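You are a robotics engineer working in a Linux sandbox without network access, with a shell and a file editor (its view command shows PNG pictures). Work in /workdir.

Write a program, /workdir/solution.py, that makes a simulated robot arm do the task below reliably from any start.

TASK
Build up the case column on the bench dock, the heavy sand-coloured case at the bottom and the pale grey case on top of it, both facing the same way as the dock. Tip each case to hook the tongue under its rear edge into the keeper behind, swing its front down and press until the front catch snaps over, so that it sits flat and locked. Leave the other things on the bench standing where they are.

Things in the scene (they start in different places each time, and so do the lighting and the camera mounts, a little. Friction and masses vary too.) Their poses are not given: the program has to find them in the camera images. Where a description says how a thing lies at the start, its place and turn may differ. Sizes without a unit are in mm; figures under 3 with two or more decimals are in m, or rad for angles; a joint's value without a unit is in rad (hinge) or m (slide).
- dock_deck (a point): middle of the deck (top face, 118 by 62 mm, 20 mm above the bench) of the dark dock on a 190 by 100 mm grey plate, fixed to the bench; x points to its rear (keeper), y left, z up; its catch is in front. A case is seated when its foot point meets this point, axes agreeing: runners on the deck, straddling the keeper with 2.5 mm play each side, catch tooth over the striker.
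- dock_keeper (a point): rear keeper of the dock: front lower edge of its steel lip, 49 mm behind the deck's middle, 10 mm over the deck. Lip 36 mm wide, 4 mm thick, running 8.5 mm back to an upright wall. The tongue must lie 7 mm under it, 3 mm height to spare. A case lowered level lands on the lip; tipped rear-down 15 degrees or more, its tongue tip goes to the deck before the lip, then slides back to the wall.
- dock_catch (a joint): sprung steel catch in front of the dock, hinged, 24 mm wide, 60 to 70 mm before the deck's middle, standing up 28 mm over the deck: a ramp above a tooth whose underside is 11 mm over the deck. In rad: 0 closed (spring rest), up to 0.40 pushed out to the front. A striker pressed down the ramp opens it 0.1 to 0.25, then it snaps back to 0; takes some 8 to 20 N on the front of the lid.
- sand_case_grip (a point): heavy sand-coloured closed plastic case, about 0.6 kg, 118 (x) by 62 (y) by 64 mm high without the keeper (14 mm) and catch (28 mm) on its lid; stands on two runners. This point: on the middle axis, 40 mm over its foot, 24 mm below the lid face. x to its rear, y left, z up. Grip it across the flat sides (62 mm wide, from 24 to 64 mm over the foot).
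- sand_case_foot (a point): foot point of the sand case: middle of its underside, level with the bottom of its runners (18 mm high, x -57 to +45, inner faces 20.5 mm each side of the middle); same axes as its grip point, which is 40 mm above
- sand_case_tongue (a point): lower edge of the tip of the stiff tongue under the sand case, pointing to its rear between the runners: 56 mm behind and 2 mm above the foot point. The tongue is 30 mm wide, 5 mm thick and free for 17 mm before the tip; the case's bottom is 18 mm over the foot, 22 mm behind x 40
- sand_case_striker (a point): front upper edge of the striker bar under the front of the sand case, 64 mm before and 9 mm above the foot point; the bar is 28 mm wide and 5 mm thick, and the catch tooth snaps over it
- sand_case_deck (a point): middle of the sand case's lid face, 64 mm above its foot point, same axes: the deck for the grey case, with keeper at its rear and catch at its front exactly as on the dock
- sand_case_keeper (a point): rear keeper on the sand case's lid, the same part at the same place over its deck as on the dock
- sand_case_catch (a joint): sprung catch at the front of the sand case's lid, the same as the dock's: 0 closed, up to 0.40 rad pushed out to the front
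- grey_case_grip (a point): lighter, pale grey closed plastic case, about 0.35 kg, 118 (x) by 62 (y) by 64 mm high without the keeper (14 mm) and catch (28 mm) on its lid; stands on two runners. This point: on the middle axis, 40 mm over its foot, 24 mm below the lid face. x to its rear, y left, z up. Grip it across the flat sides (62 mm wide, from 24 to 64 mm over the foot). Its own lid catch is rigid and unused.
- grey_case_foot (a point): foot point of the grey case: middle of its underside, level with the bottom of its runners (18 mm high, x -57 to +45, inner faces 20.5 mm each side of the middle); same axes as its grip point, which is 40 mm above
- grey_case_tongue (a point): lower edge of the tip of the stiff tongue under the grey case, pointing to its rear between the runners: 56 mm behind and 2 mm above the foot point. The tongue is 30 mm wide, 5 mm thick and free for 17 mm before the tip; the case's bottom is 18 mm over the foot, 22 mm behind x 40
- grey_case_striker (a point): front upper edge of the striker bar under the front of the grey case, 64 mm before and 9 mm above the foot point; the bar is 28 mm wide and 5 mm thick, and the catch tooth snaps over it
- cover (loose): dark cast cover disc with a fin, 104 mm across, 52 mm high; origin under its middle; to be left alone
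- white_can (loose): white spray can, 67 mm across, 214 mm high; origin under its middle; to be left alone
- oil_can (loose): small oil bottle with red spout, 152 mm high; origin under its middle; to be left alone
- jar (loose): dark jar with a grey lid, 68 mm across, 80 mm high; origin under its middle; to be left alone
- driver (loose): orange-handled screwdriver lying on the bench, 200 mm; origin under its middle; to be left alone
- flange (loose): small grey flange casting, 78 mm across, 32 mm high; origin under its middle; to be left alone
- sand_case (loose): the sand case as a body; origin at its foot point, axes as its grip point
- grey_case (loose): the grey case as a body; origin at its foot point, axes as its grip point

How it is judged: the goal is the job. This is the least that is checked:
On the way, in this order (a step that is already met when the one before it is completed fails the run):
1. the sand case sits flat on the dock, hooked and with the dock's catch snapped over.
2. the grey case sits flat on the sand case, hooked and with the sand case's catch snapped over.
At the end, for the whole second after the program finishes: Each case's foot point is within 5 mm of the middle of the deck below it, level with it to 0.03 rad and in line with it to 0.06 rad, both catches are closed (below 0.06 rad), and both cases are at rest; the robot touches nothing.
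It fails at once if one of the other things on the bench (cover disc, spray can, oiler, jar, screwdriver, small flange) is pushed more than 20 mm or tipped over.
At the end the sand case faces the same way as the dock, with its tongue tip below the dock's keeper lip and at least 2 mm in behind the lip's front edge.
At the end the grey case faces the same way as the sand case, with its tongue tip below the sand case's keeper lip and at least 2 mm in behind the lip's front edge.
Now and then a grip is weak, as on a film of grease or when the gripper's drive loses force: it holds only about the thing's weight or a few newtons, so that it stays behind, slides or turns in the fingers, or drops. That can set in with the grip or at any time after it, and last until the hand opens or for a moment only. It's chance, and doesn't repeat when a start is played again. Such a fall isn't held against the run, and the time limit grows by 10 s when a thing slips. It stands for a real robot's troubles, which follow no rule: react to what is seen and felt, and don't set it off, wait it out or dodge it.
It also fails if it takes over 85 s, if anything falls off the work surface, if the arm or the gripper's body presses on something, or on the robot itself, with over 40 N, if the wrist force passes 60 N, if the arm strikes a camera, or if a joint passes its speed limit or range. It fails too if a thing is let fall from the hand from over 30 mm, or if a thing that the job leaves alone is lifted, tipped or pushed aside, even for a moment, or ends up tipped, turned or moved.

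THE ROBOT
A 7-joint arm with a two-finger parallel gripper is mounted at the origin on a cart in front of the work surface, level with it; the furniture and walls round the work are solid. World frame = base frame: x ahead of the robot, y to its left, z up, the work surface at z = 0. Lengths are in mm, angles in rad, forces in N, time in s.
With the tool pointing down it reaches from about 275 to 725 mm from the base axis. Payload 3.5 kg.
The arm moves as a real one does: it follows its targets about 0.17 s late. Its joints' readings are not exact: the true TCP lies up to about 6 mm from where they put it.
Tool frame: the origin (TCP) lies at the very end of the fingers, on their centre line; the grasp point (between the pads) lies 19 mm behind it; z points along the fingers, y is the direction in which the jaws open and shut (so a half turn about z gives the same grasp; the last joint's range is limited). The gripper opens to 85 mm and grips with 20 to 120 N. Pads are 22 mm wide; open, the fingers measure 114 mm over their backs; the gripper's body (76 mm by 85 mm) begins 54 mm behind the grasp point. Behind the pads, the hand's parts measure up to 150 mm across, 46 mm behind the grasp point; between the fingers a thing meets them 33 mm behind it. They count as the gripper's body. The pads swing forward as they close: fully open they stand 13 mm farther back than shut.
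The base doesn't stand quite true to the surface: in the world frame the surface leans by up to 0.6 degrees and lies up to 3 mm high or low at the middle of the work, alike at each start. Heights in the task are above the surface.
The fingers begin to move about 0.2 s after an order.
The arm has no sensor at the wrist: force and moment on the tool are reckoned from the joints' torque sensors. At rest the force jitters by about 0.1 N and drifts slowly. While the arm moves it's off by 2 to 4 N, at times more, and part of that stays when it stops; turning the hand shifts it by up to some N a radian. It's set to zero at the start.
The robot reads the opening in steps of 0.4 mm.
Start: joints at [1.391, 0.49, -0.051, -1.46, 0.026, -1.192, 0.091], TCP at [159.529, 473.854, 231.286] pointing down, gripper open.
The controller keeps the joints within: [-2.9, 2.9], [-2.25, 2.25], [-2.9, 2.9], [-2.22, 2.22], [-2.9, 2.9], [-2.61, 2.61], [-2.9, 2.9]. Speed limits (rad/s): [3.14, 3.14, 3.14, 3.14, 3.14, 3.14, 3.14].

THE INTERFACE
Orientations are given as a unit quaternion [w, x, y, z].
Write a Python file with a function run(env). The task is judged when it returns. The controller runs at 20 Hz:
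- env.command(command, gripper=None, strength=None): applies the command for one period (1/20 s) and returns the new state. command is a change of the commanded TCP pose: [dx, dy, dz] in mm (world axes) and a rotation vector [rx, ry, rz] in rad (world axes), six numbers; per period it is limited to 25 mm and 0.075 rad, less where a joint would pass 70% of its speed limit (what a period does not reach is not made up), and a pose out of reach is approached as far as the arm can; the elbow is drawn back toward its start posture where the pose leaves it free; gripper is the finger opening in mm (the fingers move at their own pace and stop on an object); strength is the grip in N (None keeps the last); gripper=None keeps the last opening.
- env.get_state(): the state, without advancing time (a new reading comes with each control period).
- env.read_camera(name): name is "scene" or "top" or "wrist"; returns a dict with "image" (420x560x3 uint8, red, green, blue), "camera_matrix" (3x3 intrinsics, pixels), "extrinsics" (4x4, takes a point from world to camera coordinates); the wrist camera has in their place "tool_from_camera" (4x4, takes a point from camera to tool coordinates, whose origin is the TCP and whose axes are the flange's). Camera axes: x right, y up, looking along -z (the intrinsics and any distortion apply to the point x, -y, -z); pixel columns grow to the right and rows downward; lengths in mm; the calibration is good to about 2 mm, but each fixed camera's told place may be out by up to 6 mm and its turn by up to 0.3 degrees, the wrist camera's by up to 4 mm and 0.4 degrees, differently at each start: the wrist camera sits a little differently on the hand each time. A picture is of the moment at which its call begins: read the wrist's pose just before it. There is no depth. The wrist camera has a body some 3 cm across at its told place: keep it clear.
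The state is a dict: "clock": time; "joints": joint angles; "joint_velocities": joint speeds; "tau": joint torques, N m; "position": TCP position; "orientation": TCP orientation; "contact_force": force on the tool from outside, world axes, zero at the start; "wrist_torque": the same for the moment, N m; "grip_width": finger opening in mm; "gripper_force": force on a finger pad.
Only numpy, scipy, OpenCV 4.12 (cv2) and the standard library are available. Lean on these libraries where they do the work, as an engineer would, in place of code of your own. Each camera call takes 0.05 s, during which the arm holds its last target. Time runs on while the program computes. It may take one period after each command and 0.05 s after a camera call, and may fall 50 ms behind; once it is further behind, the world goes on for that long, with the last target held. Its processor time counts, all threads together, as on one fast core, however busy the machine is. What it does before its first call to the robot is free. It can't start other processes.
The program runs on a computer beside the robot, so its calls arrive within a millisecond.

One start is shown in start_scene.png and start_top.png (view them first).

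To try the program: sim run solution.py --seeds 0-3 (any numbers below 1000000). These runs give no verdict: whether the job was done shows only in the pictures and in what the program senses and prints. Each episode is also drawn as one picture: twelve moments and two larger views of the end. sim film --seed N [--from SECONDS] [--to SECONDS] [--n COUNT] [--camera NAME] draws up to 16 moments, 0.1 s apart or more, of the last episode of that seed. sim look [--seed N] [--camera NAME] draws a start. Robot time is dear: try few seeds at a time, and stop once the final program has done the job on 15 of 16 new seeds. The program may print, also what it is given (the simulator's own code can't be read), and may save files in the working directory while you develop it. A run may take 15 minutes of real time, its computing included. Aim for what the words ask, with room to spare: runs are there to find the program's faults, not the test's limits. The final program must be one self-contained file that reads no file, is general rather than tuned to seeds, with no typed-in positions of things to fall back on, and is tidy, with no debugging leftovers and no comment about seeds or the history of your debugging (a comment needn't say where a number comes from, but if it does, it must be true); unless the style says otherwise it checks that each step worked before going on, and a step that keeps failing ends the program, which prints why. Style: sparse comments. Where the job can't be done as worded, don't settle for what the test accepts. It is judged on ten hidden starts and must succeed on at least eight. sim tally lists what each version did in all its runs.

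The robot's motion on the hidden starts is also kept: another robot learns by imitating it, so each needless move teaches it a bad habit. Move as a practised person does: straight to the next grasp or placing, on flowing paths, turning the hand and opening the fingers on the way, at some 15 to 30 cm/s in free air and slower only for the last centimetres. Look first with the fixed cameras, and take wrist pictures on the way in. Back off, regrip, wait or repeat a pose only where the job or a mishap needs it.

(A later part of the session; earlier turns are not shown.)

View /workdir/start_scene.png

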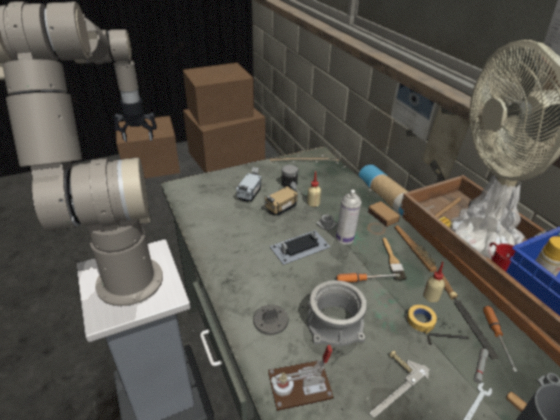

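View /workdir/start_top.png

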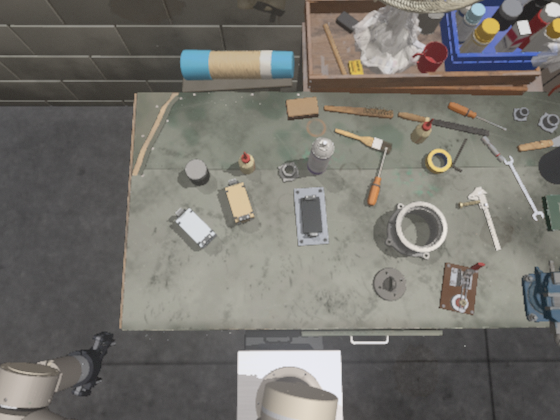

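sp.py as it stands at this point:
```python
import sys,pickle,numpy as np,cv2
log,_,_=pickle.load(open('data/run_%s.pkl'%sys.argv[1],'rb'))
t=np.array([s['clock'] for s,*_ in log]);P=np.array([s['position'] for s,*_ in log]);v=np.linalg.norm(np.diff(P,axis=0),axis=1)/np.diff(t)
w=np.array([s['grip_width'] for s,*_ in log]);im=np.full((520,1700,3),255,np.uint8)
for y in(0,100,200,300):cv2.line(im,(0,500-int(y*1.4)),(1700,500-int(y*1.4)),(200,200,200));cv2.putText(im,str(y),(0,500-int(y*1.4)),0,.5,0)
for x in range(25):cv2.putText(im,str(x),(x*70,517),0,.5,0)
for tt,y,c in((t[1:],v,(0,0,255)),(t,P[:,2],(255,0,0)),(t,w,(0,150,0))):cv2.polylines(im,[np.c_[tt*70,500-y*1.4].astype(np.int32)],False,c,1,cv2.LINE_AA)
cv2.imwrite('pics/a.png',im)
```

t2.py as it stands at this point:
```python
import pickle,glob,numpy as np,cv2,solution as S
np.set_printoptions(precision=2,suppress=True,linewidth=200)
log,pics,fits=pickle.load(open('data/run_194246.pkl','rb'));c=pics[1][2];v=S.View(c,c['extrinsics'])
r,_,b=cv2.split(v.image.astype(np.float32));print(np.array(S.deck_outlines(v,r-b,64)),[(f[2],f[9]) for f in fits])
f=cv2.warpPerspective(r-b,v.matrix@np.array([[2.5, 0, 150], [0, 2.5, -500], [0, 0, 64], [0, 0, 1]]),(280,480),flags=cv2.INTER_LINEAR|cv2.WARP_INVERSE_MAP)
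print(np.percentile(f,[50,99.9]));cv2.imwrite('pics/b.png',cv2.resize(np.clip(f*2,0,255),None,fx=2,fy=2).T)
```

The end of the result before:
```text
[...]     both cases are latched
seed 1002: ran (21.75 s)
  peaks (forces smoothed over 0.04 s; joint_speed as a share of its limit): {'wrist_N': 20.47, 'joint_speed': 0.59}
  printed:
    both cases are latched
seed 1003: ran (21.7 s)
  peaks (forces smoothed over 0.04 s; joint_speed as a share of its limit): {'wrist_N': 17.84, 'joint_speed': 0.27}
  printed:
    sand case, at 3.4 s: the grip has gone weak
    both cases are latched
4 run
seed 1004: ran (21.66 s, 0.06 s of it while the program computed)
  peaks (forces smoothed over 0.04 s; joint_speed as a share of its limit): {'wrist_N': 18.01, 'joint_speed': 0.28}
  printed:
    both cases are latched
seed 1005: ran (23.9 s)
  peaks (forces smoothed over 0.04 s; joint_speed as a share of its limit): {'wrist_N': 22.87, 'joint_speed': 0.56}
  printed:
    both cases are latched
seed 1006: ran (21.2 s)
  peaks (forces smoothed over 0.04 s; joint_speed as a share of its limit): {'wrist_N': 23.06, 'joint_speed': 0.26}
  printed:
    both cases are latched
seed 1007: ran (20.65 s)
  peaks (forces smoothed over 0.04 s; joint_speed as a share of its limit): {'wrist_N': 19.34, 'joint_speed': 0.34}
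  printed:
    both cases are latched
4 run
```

```bash
cd /workdir; sim run solution.py --seeds 1008-1011 | grep -v drawn;  sim run solution.py --seeds 1012-1015 | grep -v drawn; python3 - <<'E'
import cv2,glob,os,numpy as np
W=[];T=[]
for s in range(1000,1016):
    im=cv2.imread(max(glob.glob(f'pics/film_*_{s}.png'),key=os.path.getmtime))
    a=cv2.resize(im[675:,:600],(400,300),interpolation=cv2.INTER_AREA);cv2.putText(a,str(s),(300,20),0,.7,(0,255,255),2);W.append(a)
    f=lambda x,y:cv2.resize(im[y+75:y+185,x+95:x+235],(245,192),interpolation=cv2.INTER_CUBIC);T.append(np.hstack([f(0,0),f(900,450)]))
g=lambda L:np.vstack([np.hstack(L[i:i+4]) for i in range(0,16,4)])
cv2.imwrite('pics/a.png',g(W));cv2.imwrite('pics/b.png',g(T))
E
```

View /workdir/pics/a.png

View /workdir/pics/b.png

```text
seed 1008: ran (20.8 s)
  peaks (forces smoothed over 0.04 s; joint_speed as a share of its limit): {'wrist_N': 21.02, 'joint_speed': 0.59}
  printed:
    both cases are latched
seed 1009: ran (21.6 s)
  peaks (forces smoothed over 0.04 s; joint_speed as a share of its limit): {'wrist_N': 23.48, 'joint_speed': 0.33}
  printed:
    both cases are latched
seed 1010: ran (26.4 s)
  peaks (forces smoothed over 0.04 s; joint_speed as a share of its limit): {'wrist_N': 30.28, 'joint_speed': 0.6}
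  printed:
    sand case, at 4.4 s: the grip has gone weak
    grey case, at 16.1 s: the grip has gone weak
    both cases are latched
seed 1011: ran (20.65 s, 0.05 s of it while the program computed)
  peaks (forces smoothed over 0.04 s; joint_speed as a share of its limit): {'wrist_N': 22.22, 'joint_speed': 0.51}
  printed:
    both cases are latched
4 run
seed 1012: ran (28.0 s)
  peaks (forces smoothed over 0.04 s; joint_speed as a share of its limit): {'wrist_N': 22.65, 'joint_speed': 0.46}
  printed:
    grey case, at 14.7 s: the grip has gone weak
    both cases are latched
seed 1013: ran (23.35 s)
  peaks (forces smoothed over 0.04 s; joint_speed as a share of its limit): {'wrist_N': 23.34, 'joint_speed': 0.44}
  printed:
    grey case, at 18.4 s: it is slipping in the fingers
    both cases are latched
seed 1014: ran (19.6 s)
  peaks (forces smoothed over 0.04 s; joint_speed as a share of its limit): {'wrist_N': 18.58, 'joint_speed': 0.3}
  printed:
    both cases are latched
seed 1015: ran (22.8 s)
  peaks (forces smoothed over 0.04 s; joint_speed as a share of its limit): {'wrist_N': 17.9, 'joint_speed': 0.33}
  printed:
    both cases are latched
4 run
```

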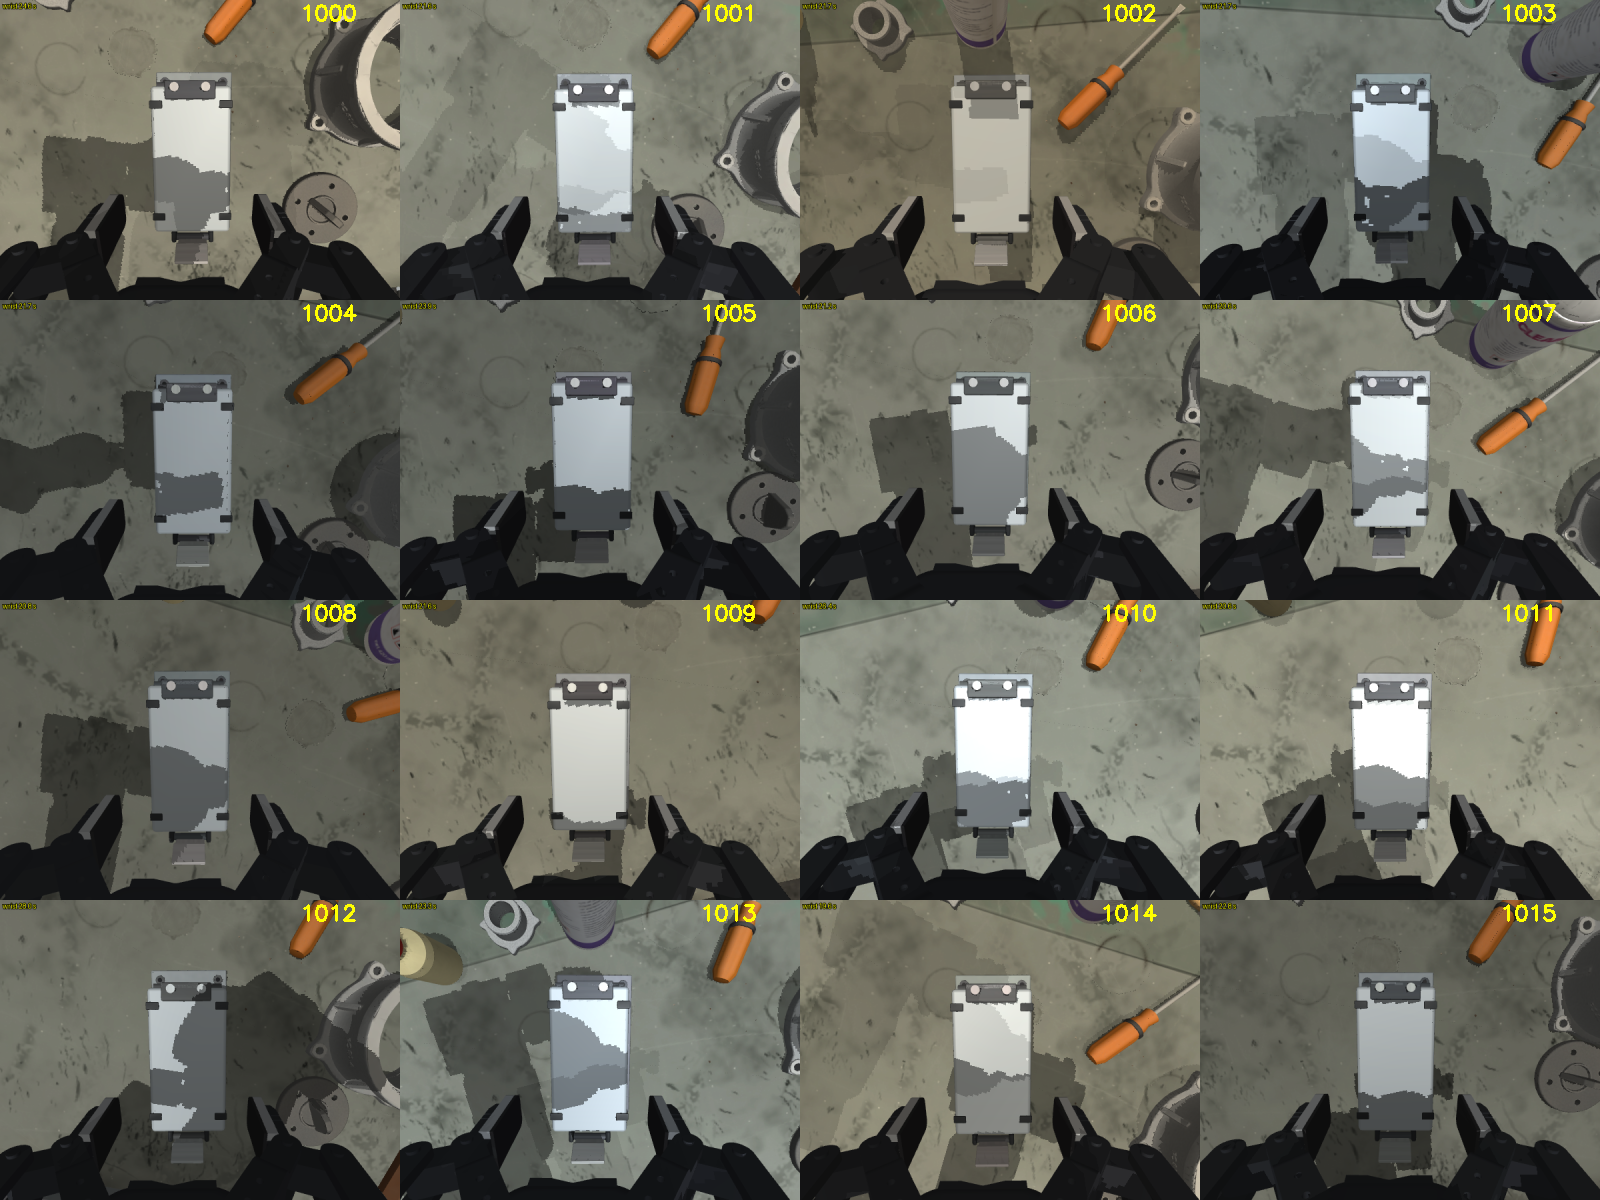

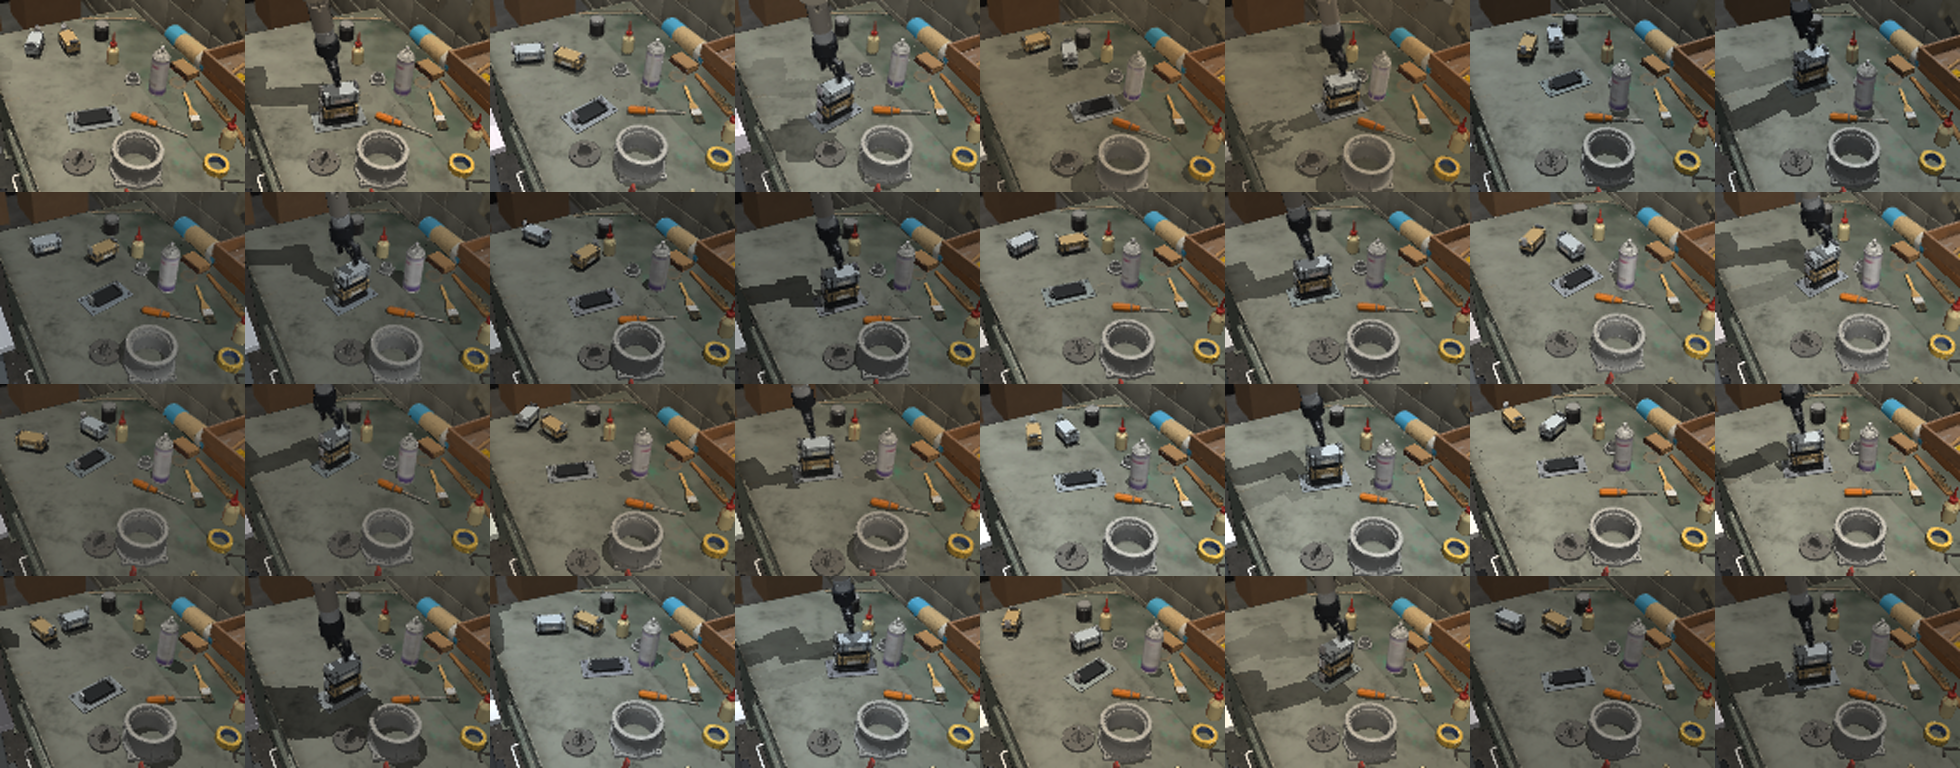

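```bash
cd /workdir && sim tally | tail -60; ls -l solution.py; wc -l solution.py; grep -nE "open\(|imwrite|imread|np\.save|np\.load|seed" solution.py
```

```text
versions 1-5: 33 runs
version 6, dev.py: 4 runs, on seeds 0-3; peak wrist force 44 N, highest fall 2 mm, largest shift of a thing to be left alone 2 mm
version 7, dev.py: 12 runs, on seeds 4-9,133,135,156,190; peak wrist force 63 N, highest fall 1 mm, largest shift of a thing to be left alone 2 mm
version 8, ex2.py: 1 runs, on seeds 0; peak wrist force 1 N, highest fall 0 mm, largest shift of a thing to be left alone 2 mm
version 9, dev.py: 5 runs, on seeds 8,20,135,143,190; peak wrist force 24 N, highest fall 2 mm, largest shift of a thing to be left alone 2 mm
version 10, drop_c.py: 1 runs, on seeds 12; peak wrist force 9 N, highest fall 45 mm, largest shift of a thing to be left alone 5 mm
version 11, drop_d.py: 3 runs, on seeds 13; peak wrist force 61 N, highest fall 55 mm, largest shift of a thing to be left alone 0 mm
version 12, drop_a.py: 3 runs, on seeds 10,17; peak wrist force 42 N, highest fall 104 mm, largest shift of a thing to be left alone 1 mm
version 13, drop_b.py: 1 runs, on seeds 11; peak wrist force 24 N, highest fall 102 mm, largest shift of a thing to be left alone 0 mm
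version 14, fake_a.py: 1 runs, on seeds 14; peak wrist force 21 N, highest fall 1 mm, largest shift of a thing to be left alone 1 mm
version 15, fake_c.py: 1 runs, on seeds 16; peak wrist force 28 N, highest fall 2 mm, largest shift of a thing to be left alone 1 mm
version 16, fake_b.py: 1 runs, on seeds 15; peak wrist force 20 N, highest fall 1 mm, largest shift of a thing to be left alone 1 mm
version 17, solution.py as it stands: 16 runs, on seeds 1000-1015; peak wrist force 30 N, highest fall 63 mm, largest shift of a thing to be left alone 3 mm
-rw-r--r-- 1 agent agent 39524 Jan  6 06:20 solution.py
910 solution.py
445:    def open(self):
768:        self.arm.open()
```

```bash
cd /workdir && sim tally --help 2>&1 | head -20; sim tally | head -20; ls -lt | head -40; grep -lE "seed 10(0|1)[0-9]" /tmp/bash_jobs.*/*/stdout 2>/dev/null
```

```bash
cd /workdir && sed -n 380,910p solution.py
```

```text
usage: sim tally [-h] [program]

positional arguments:
  program

options:
  -h, --help  show this help message and exit
versions 1-5: 33 runs
version 6, dev.py: 4 runs, on seeds 0-3; peak wrist force 44 N, highest fall 2 mm, largest shift of a thing to be left alone 2 mm
version 7, dev.py: 12 runs, on seeds 4-9,133,135,156,190; peak wrist force 63 N, highest fall 1 mm, largest shift of a thing to be left alone 2 mm
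version 8, ex2.py: 1 runs, on seeds 0; peak wrist force 1 N, highest fall 0 mm, largest shift of a thing to be left alone 2 mm
version 9, dev.py: 5 runs, on seeds 8,20,135,143,190; peak wrist force 24 N, highest fall 2 mm, largest shift of a thing to be left alone 2 mm
version 10, drop_c.py: 1 runs, on seeds 12; peak wrist force 9 N, highest fall 45 mm, largest shift of a thing to be left alone 5 mm
version 11, drop_d.py: 3 runs, on seeds 13; peak wrist force 61 N, highest fall 55 mm, largest shift of a thing to be left alone 0 mm
version 12, drop_a.py: 3 runs, on seeds 10,17; peak wrist force 42 N, highest fall 104 mm, largest shift of a thing to be left alone 1 mm
version 13, drop_b.py: 1 runs, on seeds 11; peak wrist force 24 N, highest fall 102 mm, largest shift of a thing to be left alone 0 mm
version 14, fake_a.py: 1 runs, on seeds 14; peak wrist force 21 N, highest fall 1 mm, largest shift of a thing to be left alone 1 mm
version 15, fake_c.py: 1 runs, on seeds 16; peak wrist force 28 N, highest fall 2 mm, largest shift of a thing to be left alone 1 mm
version 16, fake_b.py: 1 runs, on seeds 15; peak wrist force 20 N, highest fall 1 mm, largest shift of a thing to be left alone 1 mm
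version 17, solution.py as it stands: 16 runs, on seeds 1000-1015; peak wrist force 30 N, highest fall 63 mm, largest shift of a thing to be left alone 3 mm
total 932
drwxr-xr-x 2 agent agent   4096 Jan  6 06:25 pics
-rw-r--r-- 1 agent agent  39524 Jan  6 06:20 solution.py
-rw-r--r-- 1 agent agent    703 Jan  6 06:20 sp.py
-rw-r--r-- 1 agent agent   1381 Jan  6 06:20 o.txt
drwxr-xr-x 2 agent agent   4096 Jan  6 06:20 data
-rw-r--r-- 1 agent agent    711 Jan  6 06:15 t7.py
-rw-r--r-- 1 agent agent    805 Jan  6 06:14 t6.py
-rw-r--r-- 1 agent agent   2299 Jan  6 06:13 out_b.txt
-rw-r--r-- 1 agent agent   1677 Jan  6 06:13 out_c.txt
-rw-r--r-- 1 agent agent   1547 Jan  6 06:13 out_a.txt
-rw-r--r-- 1 agent agent    146 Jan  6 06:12 fake_a.py
-rw-r--r-- 1 agent agent    148 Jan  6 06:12 fake_b.py
-rw-r--r-- 1 agent agent    138 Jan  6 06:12 fake_c.py
-rw-r--r-- 1 agent agent    624 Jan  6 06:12 fake.py
-rw-r--r-- 1 agent agent   1602 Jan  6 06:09 drop.py
-rw-r--r-- 1 agent agent     86 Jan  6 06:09 drop_a.py
-rw-r--r-- 1 agent agent     86 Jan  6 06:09 drop_b.py
-rw-r--r-- 1 agent agent     84 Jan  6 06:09 drop_c.py
-rw-r--r-- 1 agent agent     84 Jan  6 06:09 drop_d.py
-rw-r--r-- 1 agent agent   1931 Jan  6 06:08 dev.py
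-rw-r--r-- 1 agent agent    922 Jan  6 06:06 ex2.py
-rw-r--r-- 1 agent agent   1202 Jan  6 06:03 t4.py
-rw-r--r-- 1 agent agent   1256 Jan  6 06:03 t5.py
-rw-r--r-- 1 agent agent  36813 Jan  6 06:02 tmpl_version.py
-rw-r--r-- 1 agent agent   1423 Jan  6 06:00 reg.py
drwxr-xr-x 2 agent agent   4096 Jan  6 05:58 looks
-rw-r--r-- 1 agent agent    234 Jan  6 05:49 ed.py
-rw-r--r-- 1 agent agent   1091 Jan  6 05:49 t3.py
-rw-r--r-- 1 agent agent    589 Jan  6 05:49 t2.py
-rw-r--r-- 1 agent agent    990 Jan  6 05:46 rp.py
-rw-r--r-- 1 agent agent    531 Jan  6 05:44 tr.py
-rw-r--r-- 1 agent agent   1267 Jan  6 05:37 fits.py
-rw-r--r-- 1 agent agent   1629 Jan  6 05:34 t1.py
-rw-r--r-- 1 agent agent   7888 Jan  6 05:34 vis.py
-rw-r--r-- 1 agent agent    760 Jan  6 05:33 lag.py
-rw-r--r-- 1 agent agent   1445 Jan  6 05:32 top.py
-rw-r--r-- 1 agent agent    516 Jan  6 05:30 fing.py
-rw-r--r-- 1 agent agent   5022 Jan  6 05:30 cal2.py
-rw-r--r-- 1 agent agent   5021 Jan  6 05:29 cal.py
```

```text
        self.state = self.env.command(command, gripper, strength)
        self.forces.append(self.state["contact_force"])
        for _ in range(round((self.clock - self.stepped) / PERIOD) - 1):
            self.past.appendleft(self.target.copy())
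        self.target, self.stepped = self.target + change, self.clock
        self.past.appendleft(self.target.copy())
        if free:
            # The controller doesn't report its target, so our record of it follows the arm.
            expected = LAG @ np.array(self.past)
            error = hand_coords(self.hand, self.target[3]) - expected
            lead = norm((self.target - expected) * LEVER)
            gross = error - np.clip(error, -4 / LEVER, 4 / LEVER)
            drift = 0.15 / (1 + (lead / 10) ** 2) * error + 0.3 * gross
            for record in (self.target, *self.past):
                record += drift

    def glide(self, route, timing, looks=(), free=True):
        """Flows through route()'s poses in overlapping legs, each timed as (start, duration).

        The route may change on the way. Yields the time and, at the times in looks, a wrist view.
        """
        points, looks = np.array([self.target, *route()]), sorted(looks)
        self.state = self.env.get_state()
        began, end = self.clock, max(sum(leg) for leg in timing)
        while self.clock - began < end:
            t = self.clock - began + PERIOD
            look = bool(looks) and looks[0] <= t
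            looks = [due for due in looks if due > t]
            points[1:] += 0.4 * (np.array(route()) - points[1:])
            # A picture holds the target for a period, so the step before it leads a little.
            progress = [eased(t + look * PERIOD / 2, *leg) for leg in timing]
            self.step(points[0] + progress @ np.diff(points, axis=0), free=free)
            yield t, self.look() if look else None
            self.state = self.env.get_state()

    def move(self, goal, speed=SPEED, free=True):
        for _ in self.glide(lambda: [goal], [(0, travel_time(self.target, goal, speed))], free=free):
            pass

    def look(self):
        self.state = self.env.get_state()
        shot = self.env.read_camera("wrist")
        return View(shot, inv(self.hand @ self.mount @ FLIP @ shot["tool_from_camera"]))

    def look_from_above(self):
        shot = self.env.read_camera("top")
        return View(shot, shot["extrinsics"])

    def calibrate_camera(self):
        """Corrects the wrist camera's told place from where it sees the wide open finger pads."""
        view, hand = self.look(), self.hand
        pads, support = fit_pose(view, PAD_EDGES, 1, hand, (3, 3, 3, 0.004, 0.004, 0.004), 16)
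        if support > 0.5:
            self.mount = inv(pads) @ hand

    def silhouette(self):
        half = self.width / 2
        parts = [box((-14, 14), (s * (half - 4), s * (half + 18)), (15, 60)) for s in (1, -1)]
        parts += [box((-20, 18), (s * (half - 2), s * 80), (60, 75)) for s in (1, -1)]
        parts.append(box((-38, 12), (-42, 42), (75, 80)))
        return [apply(self.hand, part) for part in parts]

    def relax(self, lift=0.0, **fingers):
        self.step(hand_coords(pose(z=lift) @ self.hand, self.target[3]), **fingers)

    def open(self):
        for _ in range(20):
            self.step(gripper=OPENING)
            if self.width > 70:
                return
        raise GiveUp("the fingers did not open")


# ---------------------------------------------------------------- the job

def tipped(x, z, pitch, y=0.0):
    """A case's pose on a deck, given by its tongue tip and its rear-down tilt."""
    return pose(x, y, z, 0, pitch) @ frame(-TONGUE)


def grasp_on(lean, along=0.0, up=0.0):
    return pose(along - 5, 0, GRIP_Z + up, 0, -lean) @ pose(z=-19)


def room_for(hand, neighbour):
    """The least gap between the open hand's sides and the upper parts of the other case."""
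    points = apply(inv(hand) @ neighbour, CASE_RIM)
    x, y, z = points[points[:, 2] > 0].T
    half_width = np.interp(z, (35, 60), (55, 75))
    return np.maximum(np.abs(x) - 22, np.abs(y) - half_width).min(initial=50)


def choose_grasp(case, neighbour):
    """Leaning to the front keeps the hand off things behind the dock, if the arm can reach so."""
    def lean_cost(lean):
        wrist = apply(case @ grasp_on(lean), [0, 0, WRIST]) - SHOULDER
        overreach = max(0, ARM_SPAN[0] - norm(wrist), norm(wrist + [0, 0, 110]) - ARM_SPAN[1])
        return overreach - 2 * np.degrees(lean)

    lean = min(np.radians(np.arange(-4, 11)), key=lean_cost)
    shifts = sorted(((along, up) for along in (0, 10, 20) for up in (0, 7, 14)), key=sum)
    return max((grasp_on(lean, *shift) for shift in shifts),
               key=lambda grasp: min(4, room_for(case @ grasp, neighbour)))


def separation(a, b):
    ends = [[-60, 0, GRIP_Z], [60, 0, GRIP_Z]]
    return norm(apply(a, ends) - apply(b, ends), axis=1).max()


def tongue_height(pitch):
    """Below some 10 degrees a case stands on its runners' heels, with its tongue off the deck."""
    return np.clip(TONGUE[2] - 11 * np.sin(pitch), 0, TONGUE[2])


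def detour(a, b, spouts):
    """The sideways shift of the way from a to b that gives every spout its berth."""
    a, b, shift = a[:2], b[:2], np.zeros(6)
    for spout in spouts:
        along = np.clip((spout - a) @ (b - a) / ((b - a) @ (b - a) + 1e-9), 0, 1)
        away = a + along * (b - a) - spout
        shift[:2] += away / (norm(away) + 1e-9) * max(0, SPOUT_BERTH - norm(away))
    return shift


class Stacker:
    """Takes one case to the deck of its base and latches it there."""

    def __init__(self, arm, case, base, other, spouts):
        self.arm, self.case, self.base = arm, case, base
        self.other, self.spouts = other, spouts
        self.rest = case.pose  # a free place on the bench
        self.grip = self.first_grip = None  # the case's pose in the hand, now and as it was taken
        self.weak_steps = self.creeps = 0
        self.tare = np.zeros(3)
        self.level = 0.0  # height at which the deck was felt, in the deck's frame as seen

    def where(self):
        return self.case.pose if self.grip is None else self.arm.hand @ self.grip

    def on_deck(self):
        """The case's tongue tip, yaw, pitch and roll, in the deck's frame."""
        return coords(inv(self.base.deck) @ self.where() @ frame(TONGUE))

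    def tongue_is_down(self):
        x, y, z, yaw, _, roll = self.on_deck()
        return 32 < x < 62 and abs(y) < 7 and abs(z) < 7 and abs(yaw) < 0.12 and abs(roll) < 0.08

    def front_height(self):
        _, _, z, _, pitch, _ = self.on_deck()
        return z - self.level - TONGUE[2] + 120 * np.sin(pitch)

    def seated(self):
        error = np.abs(self.on_deck() - [*TONGUE + [0, 0, self.level], 0, 0, 0])
        return np.all(error < [3.5, 3.5, 3.0, 0.04, 0.022, 0.025])

    def hand_for(self, x, z, pitch, y=0.0):
        hand = self.base.deck @ tipped(x, z, pitch, y) @ inv(self.grip)
        return hand_coords(hand, coords(self.base.pose)[3])

    # seeing

    def track(self, view, thing, spread=STANDING, reach=25):
        hidden = self.arm.silhouette()
        if self.grip is not None:
            hidden.append(apply(self.where(), box((-70, 64), (-34, 34), (0, 80))))
        at, support = thing.fit(view, thing.pose, spread, reach, hidden)
        # A picture blurred by the motion still betters the top camera's.
        if support > (GOOD_FIT if thing.seen_close else ROUGH_FIT):
            thing.pose = at
        thing.seen_close |= support > GOOD_FIT
        return support > GOOD_FIT

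    def track_grip(self, view):
        hand, hidden = self.arm.hand, self.arm.silhouette()
        for slid, spread, reach in ((0, IN_HAND, 8), *((z, SLIPPED, 45) for z in (0, 12, 24))):
            guess = hand @ pose(z=-slid) @ self.grip
            at, support = self.case.fit(view, guess, spread, reach, hidden)
            if support > CLOSE_FIT:
                self.grip = inv(hand) @ at
                return True
        return False

    def grip_is_weak(self):
        return self.arm.state["gripper_force"] < 0.97 * FIRM_GRIP

    def check_grip(self, view=None, supported=False):
        if self.arm.width < 55:
            raise Slip("it is no longer between the fingers")
        if view is None and self.weak_steps and not self.grip_is_weak():
            view = self.arm.look()
        if view is not None:
            before = self.grip
            if not self.track_grip(view):
                raise Slip("it has shifted in the fingers and can't be made out")
            self.creeps = self.creeps + 1 if separation(before, self.grip) > 1.5 else 0
            if self.creeps > 1 or separation(self.first_grip, self.grip) > 10:
                raise Slip("it is slipping in the fingers")
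        self.weak_steps = self.weak_steps + 1 if self.grip_is_weak() else 0
        if self.weak_steps > (6 if supported else 1):
            raise Slip("the grip has gone weak")

    def search(self, view, turn_limit):
        """Looks for the case about its last known place: as it was, standing, or leaning."""
        x, y, _, yaw, _, _ = coords(self.case.pose)
        bench, deck = self.rest[2, 3], self.base.deck[2, 3]
        stances = [(bench, 0.0)]
        if norm(self.base.pose[:2, 3] - [x, y]) < 120:
            stances += [(deck + 10, 0.1), (deck + 3, -0.35), (deck + 3, 0.35)]
        turns = sorted(np.radians(np.arange(-turn_limit, turn_limit + 1, 12)), key=abs)
        guesses = [pose(x, y, z, yaw + turn, pitch) for turn in turns for z, pitch in stances]
        hidden = self.arm.silhouette()
        for guess in [self.case.pose, *guesses]:
            moved, _ = self.case.fit(view, guess, MOVED, 100, hidden)
            guess = pose(*moved[:2, 3], guess[2, 3], coords(moved)[3], *coords(guess)[4:])
            at, support = self.case.fit(view, guess, UNKNOWN, 8, hidden)
            if support > CLOSE_FIT and at[2, 2] > 0.75 and self.case.colour_fits(view, at):
                self.case.pose = at
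                return True
        return False

    # the steps

    def approach(self):
        arm, case = self.arm, self.case
        grasp = choose_grasp(case.pose, self.other.pose)
        if room_for(case.pose @ grasp, self.other.pose) < -4:
            raise GiveUp(f"there is no room for the hand round the {case.name}")
        yaw = hand_coords(case.pose @ grasp)[3]

        def goal(rise=0.0):
            return hand_coords(case.pose @ pose(z=rise) @ grasp, yaw)

        def lined_up():
            x, y, _, turn, _, roll = np.abs(coords(inv(case.pose) @ arm.hand))
            return x < 25 and y < 5.5 and turn < 0.1 and roll < 0.1

        if lined_up():
            arm.move(goal(), 150)
            return goal()
        clear = arm.target.copy()
        clear[2] = max(clear[2], max(self.base.deck[2, 3], case.deck[2, 3]) + CATCH_HEIGHT + 15)
        rise = travel_time(arm.target, clear)
        delay = 0.6 * rise if clear[2] > arm.target[2] + 5 else 0.0
        arrive = delay + travel_time(clear, goal(90))
        timing = [(0, rise), (delay, arrive - delay), (arrive - 0.3, 0.95)]
        looks = arrive + np.array([-0.5, -0.2, 0.05, 0.3])
        seen, tare = False, arm.force()
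        for t, view in arm.glide(lambda: [clear, goal(90), goal()], timing, looks):
            if view:
                seen |= self.track(view, case)
            if t < arrive + 0.15:
                tare = arm.force(4)
            elif not seen or not lined_up() or norm(arm.force(1) - tare) > 16:
                arm.relax(lift=10)
                raise Mishap("the fingers can't get round it" if seen else "it isn't where it was")
        return goal()

    def close(self, goal):
        arm = self.arm
        for _ in range(30):
            if norm(arm.hand[:3, 3] - goal[:3]) < 6:
                break
            arm.step(goal, free=True)
        else:
            raise Mishap("the hand can't reach it")
        self.tare = arm.force(3) - [0, 0, self.case.weight]
        if abs(self.case.pose[2, 3] - self.rest[2, 3]) < 12 and self.case.pose[2, 2] > 0.998:
            self.rest = self.case.pose
        for _ in range(25):
            arm.step(goal, SHUT, SOFT_GRIP)
            if arm.width < 66 and arm.state["gripper_force"] > 5 or arm.width < 55:
                break
        arm.relax(lift=0.7, strength=FIRM_GRIP)  # the pads push down as they tighten
        self.grip = self.first_grip = inv(arm.hand) @ self.case.pose
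        self.weak_steps = self.creeps = 0
        if not (55 < arm.width < 66 and self.track_grip(arm.look())):
            self.grip = None
            raise Slip("the fingers did not close on it as they should")
        self.first_grip = self.grip

    def draw_clear(self):
        """Eases a case that lies askew on the deck out from between keeper and catch."""
        x, y, z, _, pitch, _ = self.on_deck()
        if not (20 < x < 80 and abs(y) < 35 and z < 25):
            return
        arm, start = self.arm, self.arm.target.copy()
        shift = (min(0, LANDING_X - x), 0, 3) if z < 9 else (5 * (pitch < 0), 0, 15)
        goal = start + np.r_[self.base.deck[:3, :3] @ shift, 0, 0, 0]
        for _ in arm.glide(lambda: [goal], [(0, 0.9)], free=False):
            if norm(arm.force() - self.tare) > 22:
                arm.relax()
                raise Slip("it is caught on the deck")

    def carry(self):
        """Lifts the case, turns and tips it on the way, and brings its tongue down before the lip."""
        arm = self.arm
        start, gate = arm.target.copy(), self.hand_for(*GATE, TIP_ANGLE)
        far = norm(start[:2] - gate[:2]) > 90
        lifted = start.copy()
        lifted[2] += self.rest[2, 3] + CARRY_HEIGHT - self.where()[2, 3] if far else 0
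        lifted[2] = max(lifted[2], start[2], gate[2] - (15 if far else -10))
        aside = detour(start, gate, self.spouts)
        lift, across = travel_time(start, lifted), travel_time(lifted, gate)
        arrive = (0.55 if far else 0.9) * lift + across
        descent = 0.85 + (max(gate[2], lifted[2]) - gate[2] + GATE[1]) / 200
        timing = [(0, lift), (0.4 * lift, 0.6), (arrive - across, across),
                  (max(0, arrive - 0.8), 0.8), (arrive - 0.35, descent)]

        def route():
            above = self.hand_for(*GATE, TIP_ANGLE)
            above[2] = max(above[2], lifted[2])
            landing = self.hand_for(LANDING_X, 2.5, TIP_ANGLE)
            return [lifted, lifted + aside, above + aside, above, landing]

        looks = [*np.arange(0.4, arrive - 0.7, 1.2), *arrive + np.arange(-0.2, descent - 0.6, 0.25)]
        seen = False
        for t, view in arm.glide(route, timing, looks):
            self.check_grip(view)
            if view and t > arrive - 0.6:
                seen |= self.track(view, self.base, reach=8 if seen else 25)
            if t > arrive + 0.4 and not seen:
                raise Mishap("the wrist camera doesn't see the deck")
        self.tare = arm.force(4)

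    def feel(self, x, z, pitch, y=0.0, free=False):
        """One step near the deck. Returns the contact force in the deck's axes."""
        arm = self.arm
        arm.step(self.hand_for(x, z, pitch, y), free=free)
        self.check_grip(supported=True)
        force = (arm.force() - self.tare) @ self.base.deck[:3, :3]
        if norm(force) > JAM_FORCE or force[2] < -12:
            arm.relax()
            raise Mishap("it jams")
        return force

    def land(self):
        for z in np.arange(2.5, -7, -0.5):
            if self.feel(LANDING_X, z, TIP_ANGLE, free=z > 0.5)[2] > TOUCH_FORCE - 0.5:
                _, y, self.level, *_ = self.on_deck()
                if self.level < 5 and abs(y) < 5:
                    return
                raise Mishap("the tongue came down in the wrong place")
        self.check_grip(self.arm.look(), supported=True)
        raise Slip("the deck can't be felt under the tongue")

    def work(self, x_end, pitch_end, duration, hold=0.0, push=TOUCH_FORCE):
        """Slides and swings the case with its rear on the deck, pushing more as it comes flat."""
        x0, y0, _, _, pitch0, _ = self.on_deck()
        sink = side = 0.0
        for t in np.arange(PERIOD, duration + hold + 1e-6, PERIOD):
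            s = eased(t, 0, duration)
            pitch = pitch0 + s * (pitch_end - pitch0)
            wanted = np.interp(pitch, (0.06, 0.17), (push, TOUCH_FORCE)) * min(1, t / 0.3)
            force = self.feel(x0 + s * (x_end - x0) - 0.05 * wanted,
                              self.level + tongue_height(pitch) - wanted / STIFFNESS - sink,
                              pitch, (1 - s) * y0 - side)
            sink += 0.01 * (wanted - force[2]) - 0.025 * max(0, force[2] - EASE_FORCE)
            sink = min(sink, 2.5)
            side = np.clip(side + 0.1 * s * self.on_deck()[1], -2, 2)
            if force[2] > EASE_FORCE and self.front_height() < 0.5:
                break
        self.check_grip(self.arm.look(), supported=True)
        return force

    def hook(self):
        x, _, _, _, pitch, _ = self.on_deck()
        if 0.05 < pitch < TIP_ANGLE - 0.06:
            self.work(x, TIP_ANGLE, 0.8)
        self.work(TONGUE[0], TIP_ANGLE if pitch > 0.05 else pitch, 0.65, hold=0.05)
        x, _, z, *_ = self.on_deck()
        if x < TONGUE[0] - 3.5 or z > self.level + 4:
            raise Mishap("the tongue did not go under the lip")

    def press(self):
        for push, past_flat in ((PRESS_FORCE, 0.008), (EASE_FORCE, 0.016)):
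            duration = 0.55 + 2.2 * max(0, self.on_deck()[4])
            force = self.work(TONGUE[0], -past_flat, duration, 0.25, push)
            if force[2] > 10 and self.front_height() < 1.2:
                return
        raise Slip("its front did not go down past the catch")

    def release(self):
        if self.grip is not None:
            self.case.pose = self.where()
            if self.tongue_is_down():
                self.arm.relax(gripper=OPENING)
        self.grip = None
        self.arm.open()

    def confirm(self):
        if not self.track(self.arm.look(), self.case, LET_GO, 15) or not self.seated():
            raise Mishap("let go, it doesn't sit flat and locked")

    # after a mishap

    def back_out(self):
        if self.tongue_is_down():
            self.work(min(self.on_deck()[0], TONGUE[0]), TIP_ANGLE, 0.8)
            self.work(LANDING_X, TIP_ANGLE, 0.7)

    def landing_place(self):
        """Where to put a slipping case: back if it has hardly left, on the deck, or on free bench."""
        x, y, _, yaw, _, _ = self.on_deck()
        if norm((self.where() - self.case.pose)[:2, 3]) < 25:
            return self.case.pose
        if -15 < x < 50 and abs(y) < 15 and abs(yaw) < 0.25:
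            return self.base.deck @ tipped(LANDING_X, 0, TIP_ANGLE - 0.05)
        x, y, _, yaw, _, _ = coords(inv(self.rest) @ self.where())
        for share in np.linspace(1, 0, 12):
            place = self.rest @ pose(share * x, share * y, 1, yaw)
            if all(norm((place - thing.pose)[:2, 3]) > 180 for thing in (self.base, self.other)):
                return place
        return self.rest

    def set_down(self):
        arm, start = self.arm, self.arm.target.copy()
        x, y, z, *_ = self.on_deck()
        if abs(y) < 15 and (30 < x < 65 and abs(z) < 7 or 47 < x < 65 and 0 < z < 20):
            return  # its tongue rests on the deck or the keeper
        place = pose(z=1) @ self.landing_place()
        near = norm((place - self.where())[:2, 3]) < 60
        yaw = hand_coords(place @ inv(self.grip), start[3] if near else None)[3]

        def route():
            goal = hand_coords(place @ inv(self.grip), yaw)
            return [np.r_[goal[:2], start[2], goal[3:]], goal]

        over, down = route()
        across = travel_time(start, over)
        delay = 0.7 * across if norm(over[:2] - start[:2]) > 45 else 0.0
        tare = arm.force(4)
        timing = [(0, across), (delay, travel_time(over, down, 140))]
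        for _, view in arm.glide(route, timing, np.arange(0, 5, 0.25), free=False):
            if arm.width < 55 or norm(arm.force() - tare) > 18:
                return arm.relax(lift=3)
            if view:
                self.track_grip(view)

    def find_again(self):
        arm, case = self.arm, self.case
        above = hand_coords(arm.hand, arm.target[3])
        above[2] = max(above[2], self.base.deck[2, 3] + 130, 180)
        above[4:] = 0
        if self.search(arm.look(), 12):
            return self.follow_to_rest()
        arm.move(above)
        if self.search(arm.look(), 72):
            return self.follow_to_rest()
        # Swing clear of the bench, so that the top camera sees all of it.
        arm.move(arm.home)
        view = arm.look_from_above()
        for base in (0.0, self.base.deck[2, 3]):
            found = find_from_above(view, case, base)
            if found is not None:
                case.pose, case.seen_close = found, False
                return
        raise GiveUp(f"the {case.name} is not to be found standing on its runners")

    def follow_to_rest(self):
        for _ in range(12):
            before = self.case.pose
            self.arm.step()
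            seen = self.track(self.arm.look(), self.case, UNKNOWN, 40)
            if seen and separation(before, self.case.pose) < 1:
                return
        raise Mishap("it does not come to rest in view")

    def recover(self, mishap):
        if self.grip is not None:
            may_be_latched = self.tongue_is_down() and self.front_height() < 6
            if not isinstance(mishap, Slip) and not may_be_latched:
                return self.back_out()
            if self.arm.width > 55:
                self.set_down()
        self.release()
        self.find_again()

    def attempt(self):
        if self.grip is None:
            self.close(self.approach())
        if self.tongue_is_down():
            _, _, z, _, pitch, _ = self.on_deck()
            self.level = z - tongue_height(pitch)
        else:
            self.draw_clear()
            self.carry()
            self.land()
        if self.on_deck()[0] < TONGUE[0] - 2.5:
            self.hook()
        self.press()
        self.release()
        self.confirm()

    def run(self):
        mishap = None
        for _ in range(ATTEMPTS):
            try:
                if mishap:
                    self.recover(mishap)
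                return self.attempt()
            except Mishap as error:
                mishap = error
                print(f"{self.case.name}, at {self.arm.clock:.1f} s: {error}")
        if self.grip is not None:
            self.set_down()
            self.release()
        raise GiveUp(f"the {self.case.name} failed {ATTEMPTS} times")


def run(env):
    arm = Arm(env)
    dock = Thing("dock", DOCK_EDGES, 2, 0.0)
    sand = Thing("sand case", CASE_EDGES, 0, CASE_HEIGHT, weight=5.9)
    grey = Thing("grey case", CASE_EDGES, 2, CASE_HEIGHT, weight=3.4)
    try:
        arm.calibrate_camera()
        view = arm.look_from_above()
        for thing, base in ((dock, DOCK_HEIGHT), (sand, 0.0), (grey, 0.0)):
            thing.pose = find_from_above(view, thing, base)
            if thing.pose is None:
                raise GiveUp(f"the top camera doesn't show the {thing.name}")
        spouts = find_spouts(view)
        arm.step(gripper=OPENING)
        Stacker(arm, sand, dock, grey, spouts).run()
        Stacker(arm, grey, sand, sand, spouts).run()
        print("both cases are latched")
    except GiveUp as error:
        print(f"stopped: {error}")
    if arm.target[2] < 180:
        arm.move(hand_coords(pose(*arm.target) @ pose(z=80), arm.target[3]), 200)
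```

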